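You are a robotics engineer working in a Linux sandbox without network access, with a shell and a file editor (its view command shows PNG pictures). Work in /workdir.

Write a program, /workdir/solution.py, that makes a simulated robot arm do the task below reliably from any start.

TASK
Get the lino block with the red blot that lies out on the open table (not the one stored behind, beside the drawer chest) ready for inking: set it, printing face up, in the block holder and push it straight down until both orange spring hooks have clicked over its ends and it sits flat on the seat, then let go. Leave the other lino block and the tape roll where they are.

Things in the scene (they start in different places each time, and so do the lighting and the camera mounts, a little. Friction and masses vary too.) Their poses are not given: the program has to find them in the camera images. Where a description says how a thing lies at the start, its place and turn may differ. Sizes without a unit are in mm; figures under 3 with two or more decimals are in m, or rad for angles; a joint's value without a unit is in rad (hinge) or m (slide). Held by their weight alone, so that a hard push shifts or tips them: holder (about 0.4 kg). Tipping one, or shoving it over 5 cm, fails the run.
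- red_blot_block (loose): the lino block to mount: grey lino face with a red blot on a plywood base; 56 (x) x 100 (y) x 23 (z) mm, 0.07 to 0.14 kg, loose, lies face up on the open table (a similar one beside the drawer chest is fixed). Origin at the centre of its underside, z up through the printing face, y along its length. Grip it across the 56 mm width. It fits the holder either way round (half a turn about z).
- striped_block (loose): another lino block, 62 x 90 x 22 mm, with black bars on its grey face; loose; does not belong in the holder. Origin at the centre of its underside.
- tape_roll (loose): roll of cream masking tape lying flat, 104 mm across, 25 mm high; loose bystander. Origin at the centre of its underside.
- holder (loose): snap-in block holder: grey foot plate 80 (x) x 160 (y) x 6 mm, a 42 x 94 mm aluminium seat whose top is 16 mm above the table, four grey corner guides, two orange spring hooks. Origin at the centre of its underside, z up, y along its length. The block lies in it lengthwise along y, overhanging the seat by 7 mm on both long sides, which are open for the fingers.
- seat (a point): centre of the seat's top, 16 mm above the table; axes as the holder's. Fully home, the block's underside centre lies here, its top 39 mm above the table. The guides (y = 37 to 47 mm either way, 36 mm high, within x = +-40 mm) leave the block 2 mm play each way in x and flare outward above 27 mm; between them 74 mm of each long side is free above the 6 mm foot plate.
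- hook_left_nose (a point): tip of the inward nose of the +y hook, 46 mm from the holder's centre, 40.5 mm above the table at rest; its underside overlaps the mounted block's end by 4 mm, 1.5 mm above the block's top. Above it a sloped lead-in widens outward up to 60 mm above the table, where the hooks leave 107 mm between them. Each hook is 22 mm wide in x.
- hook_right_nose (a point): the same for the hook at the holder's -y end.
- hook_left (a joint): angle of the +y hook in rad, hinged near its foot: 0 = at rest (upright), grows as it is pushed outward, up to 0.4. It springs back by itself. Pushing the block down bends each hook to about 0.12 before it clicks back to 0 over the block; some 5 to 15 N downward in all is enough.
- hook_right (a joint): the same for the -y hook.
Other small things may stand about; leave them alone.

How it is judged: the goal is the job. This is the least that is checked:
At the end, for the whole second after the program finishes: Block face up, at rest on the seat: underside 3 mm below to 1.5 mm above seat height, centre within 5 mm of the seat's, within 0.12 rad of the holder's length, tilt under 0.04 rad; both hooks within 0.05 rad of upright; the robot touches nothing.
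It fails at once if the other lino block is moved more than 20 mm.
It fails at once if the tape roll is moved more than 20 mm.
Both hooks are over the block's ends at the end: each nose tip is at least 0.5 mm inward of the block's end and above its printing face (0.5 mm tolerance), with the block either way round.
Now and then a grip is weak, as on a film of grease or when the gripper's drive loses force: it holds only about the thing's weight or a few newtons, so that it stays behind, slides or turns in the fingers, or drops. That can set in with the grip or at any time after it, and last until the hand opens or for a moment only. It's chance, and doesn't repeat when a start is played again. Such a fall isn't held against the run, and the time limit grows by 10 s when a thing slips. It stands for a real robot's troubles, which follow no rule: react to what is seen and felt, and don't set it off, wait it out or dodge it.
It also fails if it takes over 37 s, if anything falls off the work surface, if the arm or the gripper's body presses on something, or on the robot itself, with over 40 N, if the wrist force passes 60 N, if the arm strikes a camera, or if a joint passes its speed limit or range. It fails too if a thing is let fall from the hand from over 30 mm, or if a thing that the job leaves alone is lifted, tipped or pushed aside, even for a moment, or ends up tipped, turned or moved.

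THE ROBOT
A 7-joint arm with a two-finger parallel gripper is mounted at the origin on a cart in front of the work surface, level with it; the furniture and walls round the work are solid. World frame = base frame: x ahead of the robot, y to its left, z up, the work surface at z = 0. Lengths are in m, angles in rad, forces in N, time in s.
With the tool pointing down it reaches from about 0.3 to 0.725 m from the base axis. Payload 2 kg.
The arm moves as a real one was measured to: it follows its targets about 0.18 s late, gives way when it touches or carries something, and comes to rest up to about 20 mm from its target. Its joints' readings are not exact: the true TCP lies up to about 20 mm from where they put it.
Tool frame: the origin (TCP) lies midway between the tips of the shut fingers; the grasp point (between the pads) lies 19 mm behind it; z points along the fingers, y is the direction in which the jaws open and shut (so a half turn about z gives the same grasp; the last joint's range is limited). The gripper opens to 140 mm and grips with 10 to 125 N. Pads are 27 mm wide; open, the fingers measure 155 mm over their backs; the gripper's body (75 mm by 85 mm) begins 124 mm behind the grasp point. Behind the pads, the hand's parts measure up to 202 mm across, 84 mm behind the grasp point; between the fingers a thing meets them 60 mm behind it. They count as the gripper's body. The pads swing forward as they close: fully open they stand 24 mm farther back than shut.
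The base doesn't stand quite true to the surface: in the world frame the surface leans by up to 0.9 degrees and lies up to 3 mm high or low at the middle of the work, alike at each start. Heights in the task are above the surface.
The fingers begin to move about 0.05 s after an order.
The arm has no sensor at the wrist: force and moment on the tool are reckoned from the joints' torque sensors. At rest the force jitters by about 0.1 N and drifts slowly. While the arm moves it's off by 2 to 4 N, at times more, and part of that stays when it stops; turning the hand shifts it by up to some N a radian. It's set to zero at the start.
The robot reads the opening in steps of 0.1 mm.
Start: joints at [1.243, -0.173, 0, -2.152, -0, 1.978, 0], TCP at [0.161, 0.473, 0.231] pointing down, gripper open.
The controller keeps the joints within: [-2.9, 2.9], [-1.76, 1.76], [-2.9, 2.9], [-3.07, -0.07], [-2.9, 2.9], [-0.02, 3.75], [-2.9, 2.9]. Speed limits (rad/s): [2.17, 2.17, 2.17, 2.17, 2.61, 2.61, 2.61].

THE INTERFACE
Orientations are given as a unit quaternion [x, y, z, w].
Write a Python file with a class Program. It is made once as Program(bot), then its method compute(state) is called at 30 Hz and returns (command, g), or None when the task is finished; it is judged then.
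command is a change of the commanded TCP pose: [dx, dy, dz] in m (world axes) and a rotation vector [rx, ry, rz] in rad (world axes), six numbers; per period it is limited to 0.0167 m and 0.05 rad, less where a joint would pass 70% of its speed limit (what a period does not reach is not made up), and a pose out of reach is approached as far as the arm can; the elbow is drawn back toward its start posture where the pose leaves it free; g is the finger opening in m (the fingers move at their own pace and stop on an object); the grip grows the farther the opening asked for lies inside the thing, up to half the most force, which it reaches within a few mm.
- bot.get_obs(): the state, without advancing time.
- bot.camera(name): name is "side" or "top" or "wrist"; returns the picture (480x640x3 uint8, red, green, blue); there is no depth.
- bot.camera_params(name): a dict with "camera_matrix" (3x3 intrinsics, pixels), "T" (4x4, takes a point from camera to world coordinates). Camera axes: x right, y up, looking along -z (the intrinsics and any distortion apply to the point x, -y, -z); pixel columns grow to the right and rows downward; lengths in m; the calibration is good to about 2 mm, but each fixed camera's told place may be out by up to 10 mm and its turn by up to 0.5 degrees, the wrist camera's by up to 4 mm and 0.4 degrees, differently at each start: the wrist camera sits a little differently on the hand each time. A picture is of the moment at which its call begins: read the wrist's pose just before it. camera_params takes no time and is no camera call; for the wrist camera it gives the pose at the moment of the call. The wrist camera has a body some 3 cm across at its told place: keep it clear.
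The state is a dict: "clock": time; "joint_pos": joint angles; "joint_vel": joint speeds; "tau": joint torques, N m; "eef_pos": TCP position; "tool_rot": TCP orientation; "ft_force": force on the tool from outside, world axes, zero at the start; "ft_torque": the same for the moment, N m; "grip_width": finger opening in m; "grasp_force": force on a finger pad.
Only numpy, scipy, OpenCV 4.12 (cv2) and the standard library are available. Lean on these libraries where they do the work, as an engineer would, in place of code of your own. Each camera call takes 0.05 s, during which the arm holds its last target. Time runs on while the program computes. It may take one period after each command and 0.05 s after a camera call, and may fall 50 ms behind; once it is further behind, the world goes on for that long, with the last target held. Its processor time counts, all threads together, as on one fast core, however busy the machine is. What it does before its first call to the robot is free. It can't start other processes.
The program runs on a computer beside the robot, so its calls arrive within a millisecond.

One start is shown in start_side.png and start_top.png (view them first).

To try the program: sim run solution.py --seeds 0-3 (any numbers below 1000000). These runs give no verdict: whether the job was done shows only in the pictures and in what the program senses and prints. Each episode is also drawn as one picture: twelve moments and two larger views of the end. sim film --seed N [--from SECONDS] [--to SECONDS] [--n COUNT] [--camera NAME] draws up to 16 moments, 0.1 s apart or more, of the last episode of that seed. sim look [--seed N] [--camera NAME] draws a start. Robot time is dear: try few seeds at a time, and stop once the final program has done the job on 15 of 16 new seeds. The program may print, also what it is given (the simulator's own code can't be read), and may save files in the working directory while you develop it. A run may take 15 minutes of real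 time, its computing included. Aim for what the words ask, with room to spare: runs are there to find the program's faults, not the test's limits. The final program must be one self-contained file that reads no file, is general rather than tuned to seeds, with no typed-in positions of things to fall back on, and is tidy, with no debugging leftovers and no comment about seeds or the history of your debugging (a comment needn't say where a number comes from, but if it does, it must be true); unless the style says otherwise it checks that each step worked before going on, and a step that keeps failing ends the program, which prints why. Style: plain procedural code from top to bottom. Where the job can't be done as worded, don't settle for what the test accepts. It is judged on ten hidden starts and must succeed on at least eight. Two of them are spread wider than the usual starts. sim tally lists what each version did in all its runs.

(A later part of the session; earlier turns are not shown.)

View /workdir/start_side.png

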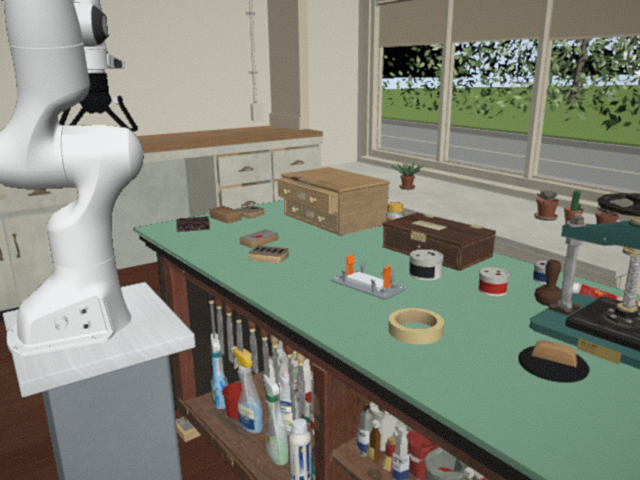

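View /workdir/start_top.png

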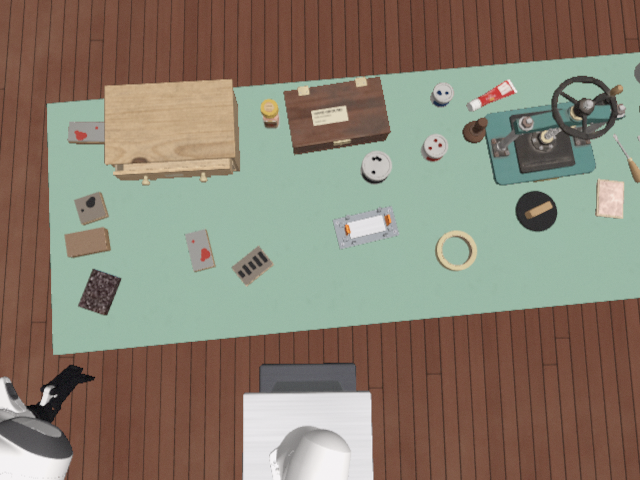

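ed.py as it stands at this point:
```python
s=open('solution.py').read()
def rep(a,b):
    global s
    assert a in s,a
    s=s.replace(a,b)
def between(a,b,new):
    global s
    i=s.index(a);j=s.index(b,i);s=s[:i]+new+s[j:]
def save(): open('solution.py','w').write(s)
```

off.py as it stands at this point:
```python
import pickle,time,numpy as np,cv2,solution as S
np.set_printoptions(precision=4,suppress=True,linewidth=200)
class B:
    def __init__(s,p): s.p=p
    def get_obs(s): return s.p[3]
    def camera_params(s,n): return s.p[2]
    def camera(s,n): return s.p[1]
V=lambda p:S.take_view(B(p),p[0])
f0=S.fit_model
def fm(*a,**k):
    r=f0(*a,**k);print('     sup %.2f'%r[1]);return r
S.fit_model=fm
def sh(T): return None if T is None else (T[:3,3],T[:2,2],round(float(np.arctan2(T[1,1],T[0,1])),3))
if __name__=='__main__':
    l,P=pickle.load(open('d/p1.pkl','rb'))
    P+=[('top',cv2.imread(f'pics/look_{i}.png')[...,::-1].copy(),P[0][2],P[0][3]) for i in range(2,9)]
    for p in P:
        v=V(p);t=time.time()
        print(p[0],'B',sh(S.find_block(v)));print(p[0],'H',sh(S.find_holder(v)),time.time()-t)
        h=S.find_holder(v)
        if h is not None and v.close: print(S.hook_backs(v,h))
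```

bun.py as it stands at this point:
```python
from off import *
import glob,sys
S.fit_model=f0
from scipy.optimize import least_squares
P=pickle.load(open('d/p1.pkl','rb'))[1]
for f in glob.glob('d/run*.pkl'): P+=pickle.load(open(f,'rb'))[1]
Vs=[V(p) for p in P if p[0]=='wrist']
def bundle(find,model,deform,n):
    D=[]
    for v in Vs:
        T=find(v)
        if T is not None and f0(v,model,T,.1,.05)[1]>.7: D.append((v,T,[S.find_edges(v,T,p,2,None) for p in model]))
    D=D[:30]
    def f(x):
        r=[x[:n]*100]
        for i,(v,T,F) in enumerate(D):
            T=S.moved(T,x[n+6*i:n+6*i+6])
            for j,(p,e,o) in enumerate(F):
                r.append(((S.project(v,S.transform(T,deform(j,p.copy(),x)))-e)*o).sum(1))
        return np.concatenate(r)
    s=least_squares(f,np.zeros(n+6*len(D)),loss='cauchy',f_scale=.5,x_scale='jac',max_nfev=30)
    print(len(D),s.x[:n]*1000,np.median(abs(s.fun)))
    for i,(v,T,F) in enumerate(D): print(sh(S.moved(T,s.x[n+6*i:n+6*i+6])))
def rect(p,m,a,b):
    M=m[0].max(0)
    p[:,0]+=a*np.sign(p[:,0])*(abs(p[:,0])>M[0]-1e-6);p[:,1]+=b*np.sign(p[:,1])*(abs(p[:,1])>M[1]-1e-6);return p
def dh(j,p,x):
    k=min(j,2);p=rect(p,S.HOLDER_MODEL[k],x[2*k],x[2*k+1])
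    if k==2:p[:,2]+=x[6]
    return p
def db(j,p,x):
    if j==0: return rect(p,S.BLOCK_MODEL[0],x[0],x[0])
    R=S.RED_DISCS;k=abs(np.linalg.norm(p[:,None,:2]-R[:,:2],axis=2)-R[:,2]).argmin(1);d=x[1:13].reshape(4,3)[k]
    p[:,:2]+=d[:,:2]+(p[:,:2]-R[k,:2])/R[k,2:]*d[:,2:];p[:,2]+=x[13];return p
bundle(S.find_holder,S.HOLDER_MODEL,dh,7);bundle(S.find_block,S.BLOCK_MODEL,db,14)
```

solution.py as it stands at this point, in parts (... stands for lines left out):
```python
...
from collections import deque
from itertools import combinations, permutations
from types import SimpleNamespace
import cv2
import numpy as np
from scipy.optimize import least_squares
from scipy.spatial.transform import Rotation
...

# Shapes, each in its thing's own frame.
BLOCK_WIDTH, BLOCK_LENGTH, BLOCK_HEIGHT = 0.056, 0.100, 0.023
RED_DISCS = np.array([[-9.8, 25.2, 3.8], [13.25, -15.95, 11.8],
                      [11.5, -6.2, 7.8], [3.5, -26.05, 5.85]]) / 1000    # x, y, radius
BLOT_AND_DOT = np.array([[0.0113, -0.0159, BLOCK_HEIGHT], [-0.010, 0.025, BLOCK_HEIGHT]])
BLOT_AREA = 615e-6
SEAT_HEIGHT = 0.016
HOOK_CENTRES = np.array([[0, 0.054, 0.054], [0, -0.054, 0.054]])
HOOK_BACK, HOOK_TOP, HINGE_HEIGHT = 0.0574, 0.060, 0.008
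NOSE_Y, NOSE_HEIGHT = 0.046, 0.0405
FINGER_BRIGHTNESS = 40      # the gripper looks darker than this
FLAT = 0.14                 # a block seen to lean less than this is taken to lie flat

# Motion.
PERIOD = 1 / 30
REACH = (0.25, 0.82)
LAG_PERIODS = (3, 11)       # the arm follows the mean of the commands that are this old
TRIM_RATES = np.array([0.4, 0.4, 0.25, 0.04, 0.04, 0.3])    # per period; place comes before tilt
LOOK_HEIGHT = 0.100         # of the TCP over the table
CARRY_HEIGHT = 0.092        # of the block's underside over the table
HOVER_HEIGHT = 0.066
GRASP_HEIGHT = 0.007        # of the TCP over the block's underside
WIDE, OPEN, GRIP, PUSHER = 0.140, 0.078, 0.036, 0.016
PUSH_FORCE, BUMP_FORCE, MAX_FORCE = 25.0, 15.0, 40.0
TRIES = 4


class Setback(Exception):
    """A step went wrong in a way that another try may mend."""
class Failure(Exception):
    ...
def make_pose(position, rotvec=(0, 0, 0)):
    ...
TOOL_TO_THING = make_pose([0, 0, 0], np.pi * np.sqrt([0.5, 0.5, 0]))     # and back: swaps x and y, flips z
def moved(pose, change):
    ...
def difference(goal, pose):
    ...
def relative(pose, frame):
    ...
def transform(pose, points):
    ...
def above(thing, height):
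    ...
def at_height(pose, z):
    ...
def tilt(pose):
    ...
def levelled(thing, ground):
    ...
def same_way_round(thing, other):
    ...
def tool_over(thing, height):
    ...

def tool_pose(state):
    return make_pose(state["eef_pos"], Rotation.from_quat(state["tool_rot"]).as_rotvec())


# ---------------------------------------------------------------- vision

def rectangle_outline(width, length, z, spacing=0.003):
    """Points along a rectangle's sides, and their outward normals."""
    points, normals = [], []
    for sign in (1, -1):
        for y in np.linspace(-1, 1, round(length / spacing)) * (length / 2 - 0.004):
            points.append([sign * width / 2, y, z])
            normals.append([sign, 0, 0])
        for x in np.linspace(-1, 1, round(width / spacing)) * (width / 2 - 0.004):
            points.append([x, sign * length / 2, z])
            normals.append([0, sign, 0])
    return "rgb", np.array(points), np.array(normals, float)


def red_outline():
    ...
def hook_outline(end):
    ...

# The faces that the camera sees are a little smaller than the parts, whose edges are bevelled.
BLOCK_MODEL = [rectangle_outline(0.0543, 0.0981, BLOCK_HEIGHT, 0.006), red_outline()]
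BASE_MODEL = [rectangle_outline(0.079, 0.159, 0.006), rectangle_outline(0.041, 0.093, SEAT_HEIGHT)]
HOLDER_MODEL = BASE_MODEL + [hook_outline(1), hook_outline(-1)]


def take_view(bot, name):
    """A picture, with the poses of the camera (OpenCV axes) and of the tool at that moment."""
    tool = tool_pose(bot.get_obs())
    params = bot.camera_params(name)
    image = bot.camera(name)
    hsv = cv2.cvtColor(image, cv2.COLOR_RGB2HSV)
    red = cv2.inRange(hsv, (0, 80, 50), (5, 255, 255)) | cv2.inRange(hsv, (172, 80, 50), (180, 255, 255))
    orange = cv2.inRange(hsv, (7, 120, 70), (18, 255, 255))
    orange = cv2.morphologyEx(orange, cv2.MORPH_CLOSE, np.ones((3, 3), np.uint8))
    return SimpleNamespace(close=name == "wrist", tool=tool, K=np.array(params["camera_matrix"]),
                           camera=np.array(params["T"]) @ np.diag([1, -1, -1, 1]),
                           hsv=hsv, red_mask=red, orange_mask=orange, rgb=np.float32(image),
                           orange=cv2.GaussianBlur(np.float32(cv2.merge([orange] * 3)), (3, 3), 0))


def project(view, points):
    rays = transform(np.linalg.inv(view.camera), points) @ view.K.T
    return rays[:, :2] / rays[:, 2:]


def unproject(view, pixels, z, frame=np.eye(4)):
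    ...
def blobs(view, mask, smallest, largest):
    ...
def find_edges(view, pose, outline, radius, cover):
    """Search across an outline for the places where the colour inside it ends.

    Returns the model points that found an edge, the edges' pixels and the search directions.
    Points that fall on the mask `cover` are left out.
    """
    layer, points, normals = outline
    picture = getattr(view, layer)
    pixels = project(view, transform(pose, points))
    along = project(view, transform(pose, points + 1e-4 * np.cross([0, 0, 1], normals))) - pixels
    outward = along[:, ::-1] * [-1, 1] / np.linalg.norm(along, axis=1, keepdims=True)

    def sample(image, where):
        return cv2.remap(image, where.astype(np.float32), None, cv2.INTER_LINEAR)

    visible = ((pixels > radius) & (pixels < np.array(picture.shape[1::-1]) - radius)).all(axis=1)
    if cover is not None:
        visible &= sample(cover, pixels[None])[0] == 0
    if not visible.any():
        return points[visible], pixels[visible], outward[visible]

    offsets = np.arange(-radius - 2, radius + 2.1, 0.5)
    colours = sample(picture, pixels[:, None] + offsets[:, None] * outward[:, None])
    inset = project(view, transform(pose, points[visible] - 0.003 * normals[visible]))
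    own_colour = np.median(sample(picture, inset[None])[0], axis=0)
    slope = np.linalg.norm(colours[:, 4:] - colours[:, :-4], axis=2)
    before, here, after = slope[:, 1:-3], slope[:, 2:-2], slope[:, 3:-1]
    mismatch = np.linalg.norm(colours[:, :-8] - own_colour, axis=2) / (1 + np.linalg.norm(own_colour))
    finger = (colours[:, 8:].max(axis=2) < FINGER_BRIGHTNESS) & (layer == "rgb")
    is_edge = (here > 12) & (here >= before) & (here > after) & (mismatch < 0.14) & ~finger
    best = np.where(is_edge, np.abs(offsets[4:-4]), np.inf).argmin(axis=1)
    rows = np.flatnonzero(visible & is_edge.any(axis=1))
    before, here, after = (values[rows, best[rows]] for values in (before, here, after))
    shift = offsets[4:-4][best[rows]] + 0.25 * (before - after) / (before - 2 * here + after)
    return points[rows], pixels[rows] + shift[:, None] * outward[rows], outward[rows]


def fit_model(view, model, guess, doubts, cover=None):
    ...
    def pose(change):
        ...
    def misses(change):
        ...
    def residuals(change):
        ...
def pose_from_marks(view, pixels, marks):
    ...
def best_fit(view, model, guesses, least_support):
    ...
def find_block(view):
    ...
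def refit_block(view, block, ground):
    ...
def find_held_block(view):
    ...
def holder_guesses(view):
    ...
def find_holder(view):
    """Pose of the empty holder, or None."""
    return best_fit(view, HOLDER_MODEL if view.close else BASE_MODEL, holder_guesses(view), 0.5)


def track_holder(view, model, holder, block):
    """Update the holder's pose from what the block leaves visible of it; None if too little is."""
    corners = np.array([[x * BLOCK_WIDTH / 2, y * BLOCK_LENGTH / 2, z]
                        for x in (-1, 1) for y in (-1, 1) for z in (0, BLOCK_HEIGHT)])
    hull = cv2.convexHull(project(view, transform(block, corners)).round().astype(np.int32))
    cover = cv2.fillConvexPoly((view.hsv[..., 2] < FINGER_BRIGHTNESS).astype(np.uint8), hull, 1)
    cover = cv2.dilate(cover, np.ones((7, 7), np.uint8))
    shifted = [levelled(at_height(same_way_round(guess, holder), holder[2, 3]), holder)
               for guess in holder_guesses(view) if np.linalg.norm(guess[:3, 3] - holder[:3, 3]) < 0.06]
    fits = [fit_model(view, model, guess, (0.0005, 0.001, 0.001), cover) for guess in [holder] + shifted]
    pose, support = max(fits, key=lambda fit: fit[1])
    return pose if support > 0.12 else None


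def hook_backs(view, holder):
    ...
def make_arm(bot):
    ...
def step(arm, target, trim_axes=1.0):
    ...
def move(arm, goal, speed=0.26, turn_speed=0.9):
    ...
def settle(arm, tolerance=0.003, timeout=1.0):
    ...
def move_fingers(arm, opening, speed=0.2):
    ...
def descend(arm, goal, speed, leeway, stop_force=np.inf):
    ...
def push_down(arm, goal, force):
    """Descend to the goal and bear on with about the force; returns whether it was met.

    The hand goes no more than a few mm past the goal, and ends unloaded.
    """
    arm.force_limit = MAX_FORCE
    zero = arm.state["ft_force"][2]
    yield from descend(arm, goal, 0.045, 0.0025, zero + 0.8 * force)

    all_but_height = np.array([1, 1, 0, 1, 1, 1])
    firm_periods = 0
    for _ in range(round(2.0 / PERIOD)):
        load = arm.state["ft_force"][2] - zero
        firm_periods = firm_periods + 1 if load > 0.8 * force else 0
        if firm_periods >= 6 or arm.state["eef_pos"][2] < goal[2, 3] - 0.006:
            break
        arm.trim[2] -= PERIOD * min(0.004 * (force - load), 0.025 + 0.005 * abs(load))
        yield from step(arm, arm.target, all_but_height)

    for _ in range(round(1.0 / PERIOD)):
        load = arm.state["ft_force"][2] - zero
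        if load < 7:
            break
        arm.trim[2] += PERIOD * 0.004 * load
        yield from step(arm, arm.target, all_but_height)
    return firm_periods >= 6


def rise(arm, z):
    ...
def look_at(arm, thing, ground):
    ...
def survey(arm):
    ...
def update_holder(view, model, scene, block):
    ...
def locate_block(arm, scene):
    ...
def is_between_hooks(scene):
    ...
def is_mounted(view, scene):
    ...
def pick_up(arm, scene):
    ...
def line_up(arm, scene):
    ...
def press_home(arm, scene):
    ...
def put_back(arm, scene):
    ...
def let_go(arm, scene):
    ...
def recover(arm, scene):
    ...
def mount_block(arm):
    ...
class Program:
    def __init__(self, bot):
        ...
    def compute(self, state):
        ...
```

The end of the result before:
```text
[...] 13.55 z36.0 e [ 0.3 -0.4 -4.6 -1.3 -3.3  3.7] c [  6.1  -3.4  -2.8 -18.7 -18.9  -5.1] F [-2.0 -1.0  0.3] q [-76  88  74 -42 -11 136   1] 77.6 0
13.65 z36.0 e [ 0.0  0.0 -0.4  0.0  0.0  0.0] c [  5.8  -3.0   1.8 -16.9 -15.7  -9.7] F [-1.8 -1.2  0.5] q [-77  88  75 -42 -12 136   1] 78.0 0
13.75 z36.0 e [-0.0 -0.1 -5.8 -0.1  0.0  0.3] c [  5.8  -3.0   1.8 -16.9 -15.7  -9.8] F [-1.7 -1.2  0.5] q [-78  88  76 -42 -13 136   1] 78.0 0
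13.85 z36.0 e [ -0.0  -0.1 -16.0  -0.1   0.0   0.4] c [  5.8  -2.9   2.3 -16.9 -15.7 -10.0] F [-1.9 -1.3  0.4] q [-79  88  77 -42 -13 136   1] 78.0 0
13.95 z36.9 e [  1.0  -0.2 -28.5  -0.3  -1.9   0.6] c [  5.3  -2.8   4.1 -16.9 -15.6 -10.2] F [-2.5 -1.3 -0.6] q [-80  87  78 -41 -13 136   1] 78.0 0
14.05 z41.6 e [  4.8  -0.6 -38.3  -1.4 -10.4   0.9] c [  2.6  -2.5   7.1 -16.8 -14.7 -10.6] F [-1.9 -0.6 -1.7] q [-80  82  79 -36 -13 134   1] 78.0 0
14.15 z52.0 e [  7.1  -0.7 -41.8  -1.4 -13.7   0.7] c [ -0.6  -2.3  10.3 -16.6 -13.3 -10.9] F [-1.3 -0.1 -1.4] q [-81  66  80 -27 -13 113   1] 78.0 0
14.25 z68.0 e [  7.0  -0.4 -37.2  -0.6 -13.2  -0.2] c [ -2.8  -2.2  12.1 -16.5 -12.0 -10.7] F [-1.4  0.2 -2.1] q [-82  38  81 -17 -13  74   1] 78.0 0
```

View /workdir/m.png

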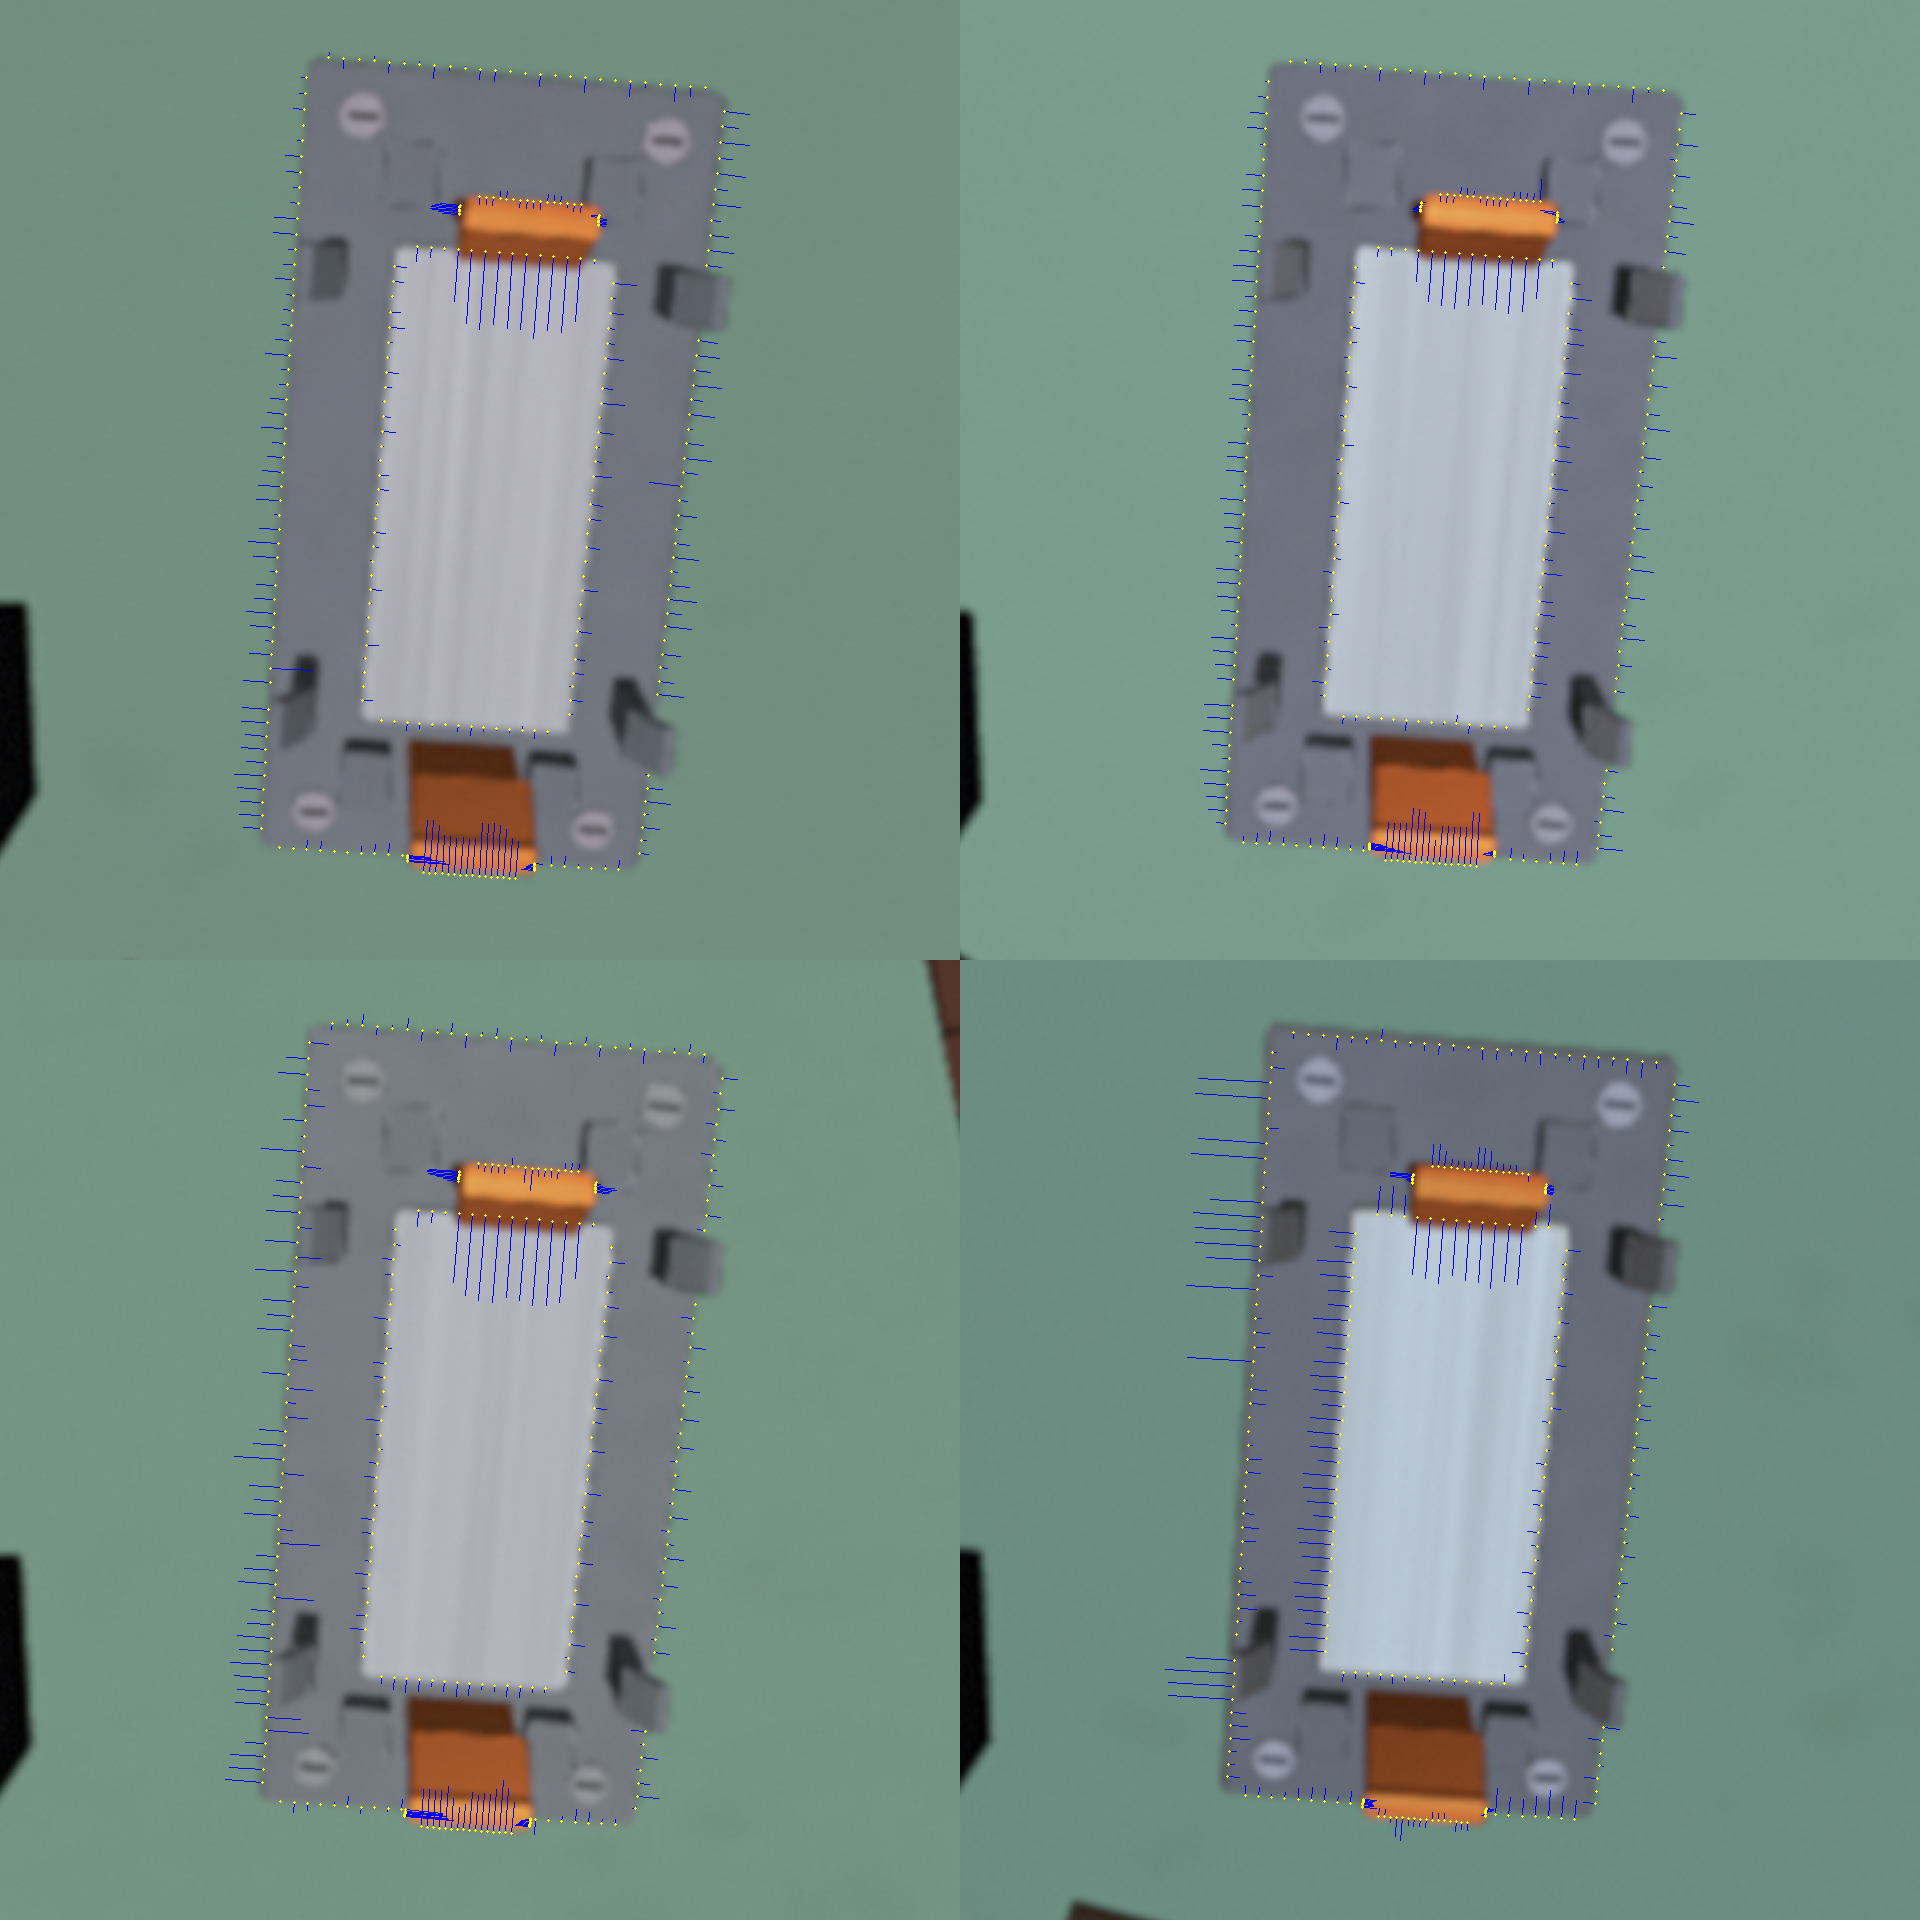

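```bash
cd /workdir; python3 - <<'E'
from ed import *
between("def rectangle_outline","def take_view",'''def rectangle_outline(width, length, z, spacing):
    """Points along a rectangle's sides, and their outward normals."""
    points, normals = [], []
    for sign in (1, -1):
        for y in np.linspace(-1, 1, round(length / spacing)) * (length / 2 - 0.004):
            points.append([sign * width / 2, y, z])
            normals.append([sign, 0, 0])
        for x in np.linspace(-1, 1, round(width / spacing)) * (width / 2 - 0.004):
            points.append([x, sign * length / 2, z])
            normals.append([0, sign, 0])
    return np.array(points), np.array(normals, float)


def discs_outline(discs, z, count):
    """Points round a group of discs (x, y, radius), and their outward normals."""
    angles = np.linspace(0, 2 * np.pi, count, endpoint=False)
    normals = np.tile(np.c_[np.cos(angles), np.sin(angles), 0 * angles], (len(discs), 1))
    owners = np.repeat(discs, count, axis=0)
    points = owners * [1, 1, 0] + owners[:, 2:] * normals + [0, 0, z]
    gaps = np.linalg.norm(points[:, None, :2] - discs[:, :2], axis=2) - discs[:, 2]
    outermost = gaps.min(axis=1) > -1e-6
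    return points[outermost], normals[outermost]


def hook_outline(end):
    """Points along the back and the sides of an upright hook's top, and their outward normals."""
    points = [[x, HOOK_BACK, HOOK_TOP] for x in np.linspace(-0.008, 0.008, 16)]
    normals = [[0, 1, 0]] * len(points)
    for side in (1, -1):
        for y in np.linspace(HOOK_BACK - 0.003, HOOK_BACK - 0.0015, 8):
            points.append([side * 0.011, y, HOOK_TOP])
            normals.append([side, 0, 0])
    return np.array(points) * [1, end, 1], np.array(normals, float) * [1, end, 1]


# A model lists outlines, each with the layer of the picture that shows it best.
# The lino and the seat's flat top are a little smaller than the block and the seat.
BLOCK_MODEL = [("rgb", *rectangle_outline(0.0543, 0.0981, BLOCK_HEIGHT, 0.006)),
               ("rgb", *discs_outline(RED_DISCS, BLOCK_HEIGHT, 60))]
PLATE_MODEL = [("green", *rectangle_outline(0.080, 0.160, 0.005, 0.003))]
SEAT_MODEL = [("rgb", *rectangle_outline(0.041, 0.093, SEAT_HEIGHT, 0.010))]
BASE_MODEL = PLATE_MODEL + [("rgb", *discs_outline(SCREW_DISCS, 0.007, 20))]
HOLDER_MODEL = BASE_MODEL + [("orange", *hook_outline(end)) for end in (1, -1)]


''')
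rep("SEAT_HEIGHT = 0.016\n","SEAT_HEIGHT = 0.016\nSCREW_DISCS = np.array([[x * 0.029, y * 0.070, 0.0045] for x in (1, -1) for y in (1, -1)])\n")
rep("HOLDER_MODEL if view.close else BASE_MODEL, holder_guesses(view), 0.5)","model, holder_guesses(view), 0.5)")
rep('''empty holder, or None."""\n''','''empty holder, or None."""\n    model = HOLDER_MODEL if view.close else PLATE_MODEL + SEAT_MODEL\n''')
between('    return SimpleNamespace(close=',"def project",'''    rgb = np.float32(image)
    greenness = 300 * (rgb[..., 1] + 10) / (cv2.transform(rgb, np.full((1, 3), 1 / 3)) + 10) - 180
    layers = {"rgb": rgb, "green": cv2.merge([greenness] * 3),
              "orange": cv2.merge([cv2.GaussianBlur(np.float32(orange), (3, 3), 0)] * 3)}
    return SimpleNamespace(close=name == "wrist", tool=tool, K=np.array(params["camera_matrix"]),
                           camera=np.array(params["T"]) @ np.diag([1, -1, -1, 1]), layers=layers,
                           red_mask=red, orange_mask=orange, dark_mask=hsv[..., 2] < FINGER_BRIGHTNESS)


''')
rep("getattr(view, layer)","view.layers[layer]");rep("view.rgb[",'view.layers["rgb"][');rep("(view.hsv[..., 2] < FINGER_BRIGHTNESS).astype","view.dark_mask.astype")
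save()
E
cat > bun.py <<'E'
from off import *
import glob
from scipy.optimize import least_squares
P=pickle.load(open('d/p1.pkl','rb'))[1][4:]
for f in sorted(glob.glob('d/run*.pkl')): P+=pickle.load(open(f,'rb'))[1][1:2]
D=[]
for p in P:
    v=V(p);T=S.find_holder(v);D.append((v,T,[S.find_edges(v,T,q,3,None) for q in S.HOLDER_MODEL]))
def df(j,p,x):
    sg=np.sign(p[:,:2])
    if j==1:
        c=sg*S.SCREW_DISCS[0,:2];p[:,:2]+=sg*x[:2]+(p[:,:2]-c)/.0045*x[2]
    if j>1:
        b=abs(p[:,1])>S.HOOK_BACK-1e-6;p[:,1]+=sg[:,1]*x[3];p[:,0]+=sg[:,0]*x[4]*~b;p[:,2]+=x[5]
    return p
n=6
def f(x):
    r=[x[:n]*100]
    for i,(v,T,F) in enumerate(D):
        T=S.moved(T,x[n+6*i:][:6])
        for j,(p,e,o) in enumerate(F): r.append(((S.project(v,S.transform(T,df(j,p.copy(),x)))-e)*o).sum(1))
    return np.concatenate(r)
s=least_squares(f,np.zeros(n+6*len(D)),loss='soft_l1',f_scale=.4,x_scale='jac');print(s.x[:n]*1e3,np.median(abs(s.fun)))
for i,(v,T,F) in enumerate(D): print(sh(S.moved(T,s.x[n+6*i:][:6])),[len(q[0]) for q in F])
E
python3 bun.py; ls d
```

```text
     sup 0.81
     sup 0.76
     sup 0.80
     sup 0.83
     sup 0.00
     sup 0.00
     sup 0.00
     sup 0.00
     sup 0.00
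     sup 0.00
     sup 0.26
     sup 0.00
     sup 0.00
     sup 0.00
     sup 0.00
     sup 0.11
     sup 0.20
     sup 0.00
     sup 0.00
     sup 0.00
     sup 0.21
     sup 0.13
     sup 0.08
     sup 0.84
     sup 0.80
     sup 0.80
     sup 0.81
     sup 0.83
     sup 0.80
     sup 0.00
     sup 0.00
     sup 0.00
     sup 0.00
     sup 0.10
     sup 0.80
[ 0.2483  0.6528 -0.2764  0.2008 -0.0254 -0.3936] 0.1889483996655252
(array([0.6544, 0.0348, 0.0075]), array([-0.0223,  0.0244]), -1.132) [151, 56, 32, 32]
(array([0.6551, 0.0315, 0.0067]), array([-0.0293,  0.0315]), 2.01) [153, 40, 32, 32]
(array([0.6544, 0.0312, 0.0068]), array([-0.0258,  0.0326]), -1.133) [154, 34, 32, 32]
(array([ 0.565 , -0.1173,  0.0061]), array([-0.0143,  0.0293]), -1.798) [153, 43, 32, 32]
(array([ 0.4898, -0.0423,  0.0059]), array([-0.0094,  0.0192]), -1.295) [151, 48, 32, 32]
(array([ 0.5353, -0.1004,  0.0101]), array([-0.0133,  0.0229]), -1.703) [154, 41, 32, 32]
(array([ 0.5696, -0.2125,  0.0086]), array([-0.0084,  0.0318]), -1.992) [145, 52, 32, 32]
(array([ 0.4357, -0.197 ,  0.0083]), array([-0.0119,  0.0206]), -1.852) [154, 54, 32, 32]
(array([0.6538, 0.035 , 0.0077]), array([-0.0206,  0.027 ]), -1.131) [143, 72, 32, 32]
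(array([ 0.5827, -0.0298,  0.0043]), array([-0.0211,  0.0264]), -1.996) [153, 71, 32, 32]
(array([ 0.3847, -0.2586,  0.0082]), array([-0.0092,  0.0178]), -1.5) [145, 62, 32, 32]
p0_314321.pkl
p0_324530.pkl
p1.pkl
run_301890.pkl
run_302044.pkl
run_308011.pkl
run_314321.pkl
run_324246.pkl
run_324530.pkl
run_327232.pkl
run_329104.pkl
```

```bash
cd /workdir; python3 - <<'E'
from ed import *
rep("x * 0.029, y * 0.070, 0.0045","x * 0.0293, y * 0.0707, 0.0042");rep("= 0.0574, 0.060,","= 0.0576, 0.0595,")
rep("goal[2, 3] - 0.006","goal[2, 3] - 0.008");rep("0.140, 0.078,","0.140, 0.080,")
save()
E
cat solution.py tail.py > dev.py; sim run dev.py --seeds 10-15 | grep -v "find_block\|refit\|find_held\|move_fing\|drawn"
```

```text
seed 10: ran (20.93 s)
  peaks (forces smoothed over 0.04 s; joint_speed as a share of its limit): {'wrist_N': 23.42, 'joint_speed': 0.38}
  printed:
    0.00 find_holder [ 522.4 -141.6   -1. ] n[ 0. -0.] yaw1.218 
    2.98 find_holder [ 532.8 -156.4    5.7] n[-0.018  0.03 ] yaw-1.929 
    2.98 hook_backs [0.0574 0.0574] 
    12.32 track_holder [ 533.  -157.1    5.7] n[-0.017  0.03 ] yaw-1.930 block in holder [-6.9 -1.1 90.7] n[0.006 0.012] yaw1.572
    14.00 track_holder [ 532.9 -156.5    5.5] n[-0.017  0.03 ] yaw-1.928 block in holder [ 0.9  0.3 66. ] n[-0.009  0.006] yaw1.570
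       14.00 18.12 push_down True err [  4.1  -1.7   3.3  -7.3 -11.6   0. ] F [-3.5 -0.6  7.3] w 0.0519 64
    19.58 track_holder [ 535.9 -157.5    5.8] n[-0.017  0.03 ] yaw-1.930 block in holder [-2.1  1.6 17.4] n[-0. -0.] yaw1.568
    19.58 hook_backs [0.0573 0.0574] 
    done: the block is on the seat, under both hooks
    d/run_316143.pkl
seed 11: ran (18.25 s, 0.07 s of it while the program computed)
  peaks (forces smoothed over 0.04 s; joint_speed as a share of its limit): {'wrist_N': 21.53, 'joint_speed': 0.58}
  printed:
    0.00 find_holder [521.8 -57.9  -1.2] n[0. 0.] yaw1.102 
    2.75 find_holder [541.4 -64.    4.9] n[-0.017  0.02 ] yaw-2.053 
    2.75 hook_backs [0.0574 0.0575] 
    9.68 track_holder [542.  -63.8   5. ] n[-0.017  0.021] yaw-2.050 block in holder [ 2.7  1.8 91.6] n[ 0.005 -0.008] yaw-1.580
    11.67 track_holder [541.4 -63.6   4.9] n[-0.017  0.021] yaw-2.051 block in holder [-3.7 -1.5 65.4] n[-0.012 -0.006] yaw-1.569
    12.42 track_holder [541.5 -63.7   4.9] n[-0.016  0.021] yaw-2.051 block in holder [-0.3 -0.8 65.5] n[-0.01   0.001] yaw-1.571
       12.42 15.43 push_down True err [  2.   -0.4   2.7   1.9 -11.4   4.1] F [-2.1  0.2  6.8] w 0.0522 63
    16.90 track_holder [542.  -63.4   4.8] n[-0.016  0.021] yaw-2.049 block in holder [-2.3  1.4 17.2] n[-0. -0.] yaw-1.571
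    16.90 hook_backs [0.0572 0.0575] 
    done: the block is on the seat, under both hooks
    d/run_301952.pkl
seed 12: ran (20.7 s)
  peaks (forces smoothed over 0.04 s; joint_speed as a share of its limit): {'wrist_N': 22.17, 'joint_speed': 0.39}
  printed:
    0.00 find_holder [ 564.2 -132.2   -0.5] n[ 0. -0.] yaw1.247 
    3.45 find_holder [ 571.5 -153.1   11.6] n[-0.021  0.031] yaw-1.903 
    3.45 hook_backs [0.0573 0.0573] 
    12.65 track_holder [ 571.7 -153.3   11.5] n[-0.021  0.031] yaw-1.904 block in holder [-3.8 -4.1 92.4] n[0.009 0.013] yaw1.572
    14.47 track_holder [ 571.5 -152.9   11.3] n[-0.021  0.03 ] yaw-1.903 block in holder [-0.9  0.4 66.8] n[-0.01   0.004] yaw1.571
       14.47 17.78 push_down True err [ 0.9 -0.6  2.  -3.2 -5.   0.3] F [-3.3  0.6  7. ] w 0.0516 63
    19.35 track_holder [ 572.3 -152.9   11.4] n[-0.021  0.03 ] yaw-1.904 block in holder [-1.9  2.  16.6] n[-0. -0.] yaw1.571
    19.35 hook_backs [0.0573 0.0572] 
    done: the block is on the seat, under both hooks
    d/run_306258.pkl
seed 13: ran (19.82 s)
  peaks (forces smoothed over 0.04 s; joint_speed as a share of its limit): {'wrist_N': 24.7, 'joint_speed': 0.37}
  printed:
    0.00 find_holder [588.4 -16.5   0.7] n[-0.  0.] yaw1.333 
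    3.22 find_holder [580.4 -34.8   9.1] n[-0.012  0.03 ] yaw-1.820 
    3.22 hook_backs [0.0572 0.0572] 
    11.58 track_holder [580.7 -34.5   9.1] n[-0.012  0.03 ] yaw-1.819 block in holder [ 1.6 -2.4 90.5] n[0.001 0.002] yaw-1.571
    13.23 track_holder [580.5 -34.    8.9] n[-0.012  0.029] yaw-1.820 block in holder [-2.3 -0.6 64.3] n[-0.008  0.006] yaw-1.570
    13.78 track_holder [580.6 -34.1   8.8] n[-0.012  0.029] yaw-1.819 block in holder [-0.7 -0.3 64.9] n[-0.007  0.005] yaw-1.564
       13.78 16.93 push_down True err [ 1.3 -0.4  2.4 -2.3 -6.4 -1.6] F [-0.   1.2  8.3] w 0.0516 63
    18.47 track_holder [581.2 -33.9   8.9] n[-0.012  0.029] yaw-1.821 block in holder [-1.9  1.9 16.5] n[-0. -0.] yaw-1.571
    18.47 hook_backs [0.0574 0.0572] 
    done: the block is on the seat, under both hooks
    d/run_327894.pkl
seed 14: ran (18.95 s)
  peaks (forces smoothed over 0.04 s; joint_speed as a share of its limit): {'wrist_N': 22.44, 'joint_speed': 0.51}
  printed:
    0.00 find_holder [541.8 -99.   -0.3] n[ 0. -0.] yaw-1.203 
    2.88 find_holder [ 548.9 -120.1    8. ] n[-0.016  0.03 ] yaw-1.220 
    2.88 hook_backs [0.0572 0.0572] 
    10.75 track_holder [ 549.3 -120.2    7.9] n[-0.016  0.03 ] yaw-1.220 block in holder [-0.4 -5.3 87.8] n[-0.    -0.003] yaw1.574
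    12.33 track_holder [ 549.  -120.1    7.7] n[-0.015  0.03 ] yaw-1.219 block in holder [-2.1  1.  64.9] n[-0.004  0.003] yaw1.571
    13.05 track_holder [ 549.  -120.1    7.6] n[-0.015  0.03 ] yaw-1.220 block in holder [-1.3 -0.2 64.4] n[-0.002  0.007] yaw1.570
       13.05 16.00 push_down True err [ 1.   0.2  1.6  3.  -5.5  5.6] F [-2.3  1.6  4.6] w 0.0516 63
    17.60 track_holder [ 549.2 -120.4    7.8] n[-0.015  0.03 ] yaw-1.220 block in holder [-1.   1.7 17.6] n[-0. -0.] yaw1.576
    17.60 hook_backs [0.0571 0.0573] 
    done: the block is on the seat, under both hooks
    d/run_302375.pkl
seed 15: ran (18.87 s)
  peaks (forces smoothed over 0.04 s; joint_speed as a share of its limit): {'wrist_N': 23.67, 'joint_speed': 0.37}
  printed:
    0.00 find_holder [660.2 -17.4  -0.3] n[0. 0.] yaw1.119 
    2.95 find_holder [671.3 -35.8  10.9] n[-0.024  0.026] yaw-2.038 
    2.95 hook_backs [0.0573 0.0574] 
    10.32 track_holder [671.3 -36.3  10.8] n[-0.024  0.026] yaw-2.038 block in holder [-4.9 -1.  90.3] n[ 0.003 -0.005] yaw1.568
    12.30 track_holder [670.7 -35.9  10.6] n[-0.024  0.026] yaw-2.033 block in holder [ 0.3  0.2 64.7] n[-0.013  0.001] yaw1.572
       12.30 16.05 push_down True err [ 1.  -0.8  2.3 -2.1 -6.8 -0.2] F [-5.1 -0.4  8.7] w 0.0516 63
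    17.52 track_holder [671.8 -35.5  10.3] n[-0.024  0.026] yaw-2.035 block in holder [-2.3  1.8 17. ] n[-0. -0.] yaw1.570
    17.52 hook_backs [0.0575 0.0572] 
    done: the block is on the seat, under both hooks
    d/run_309172.pkl
6 run
```

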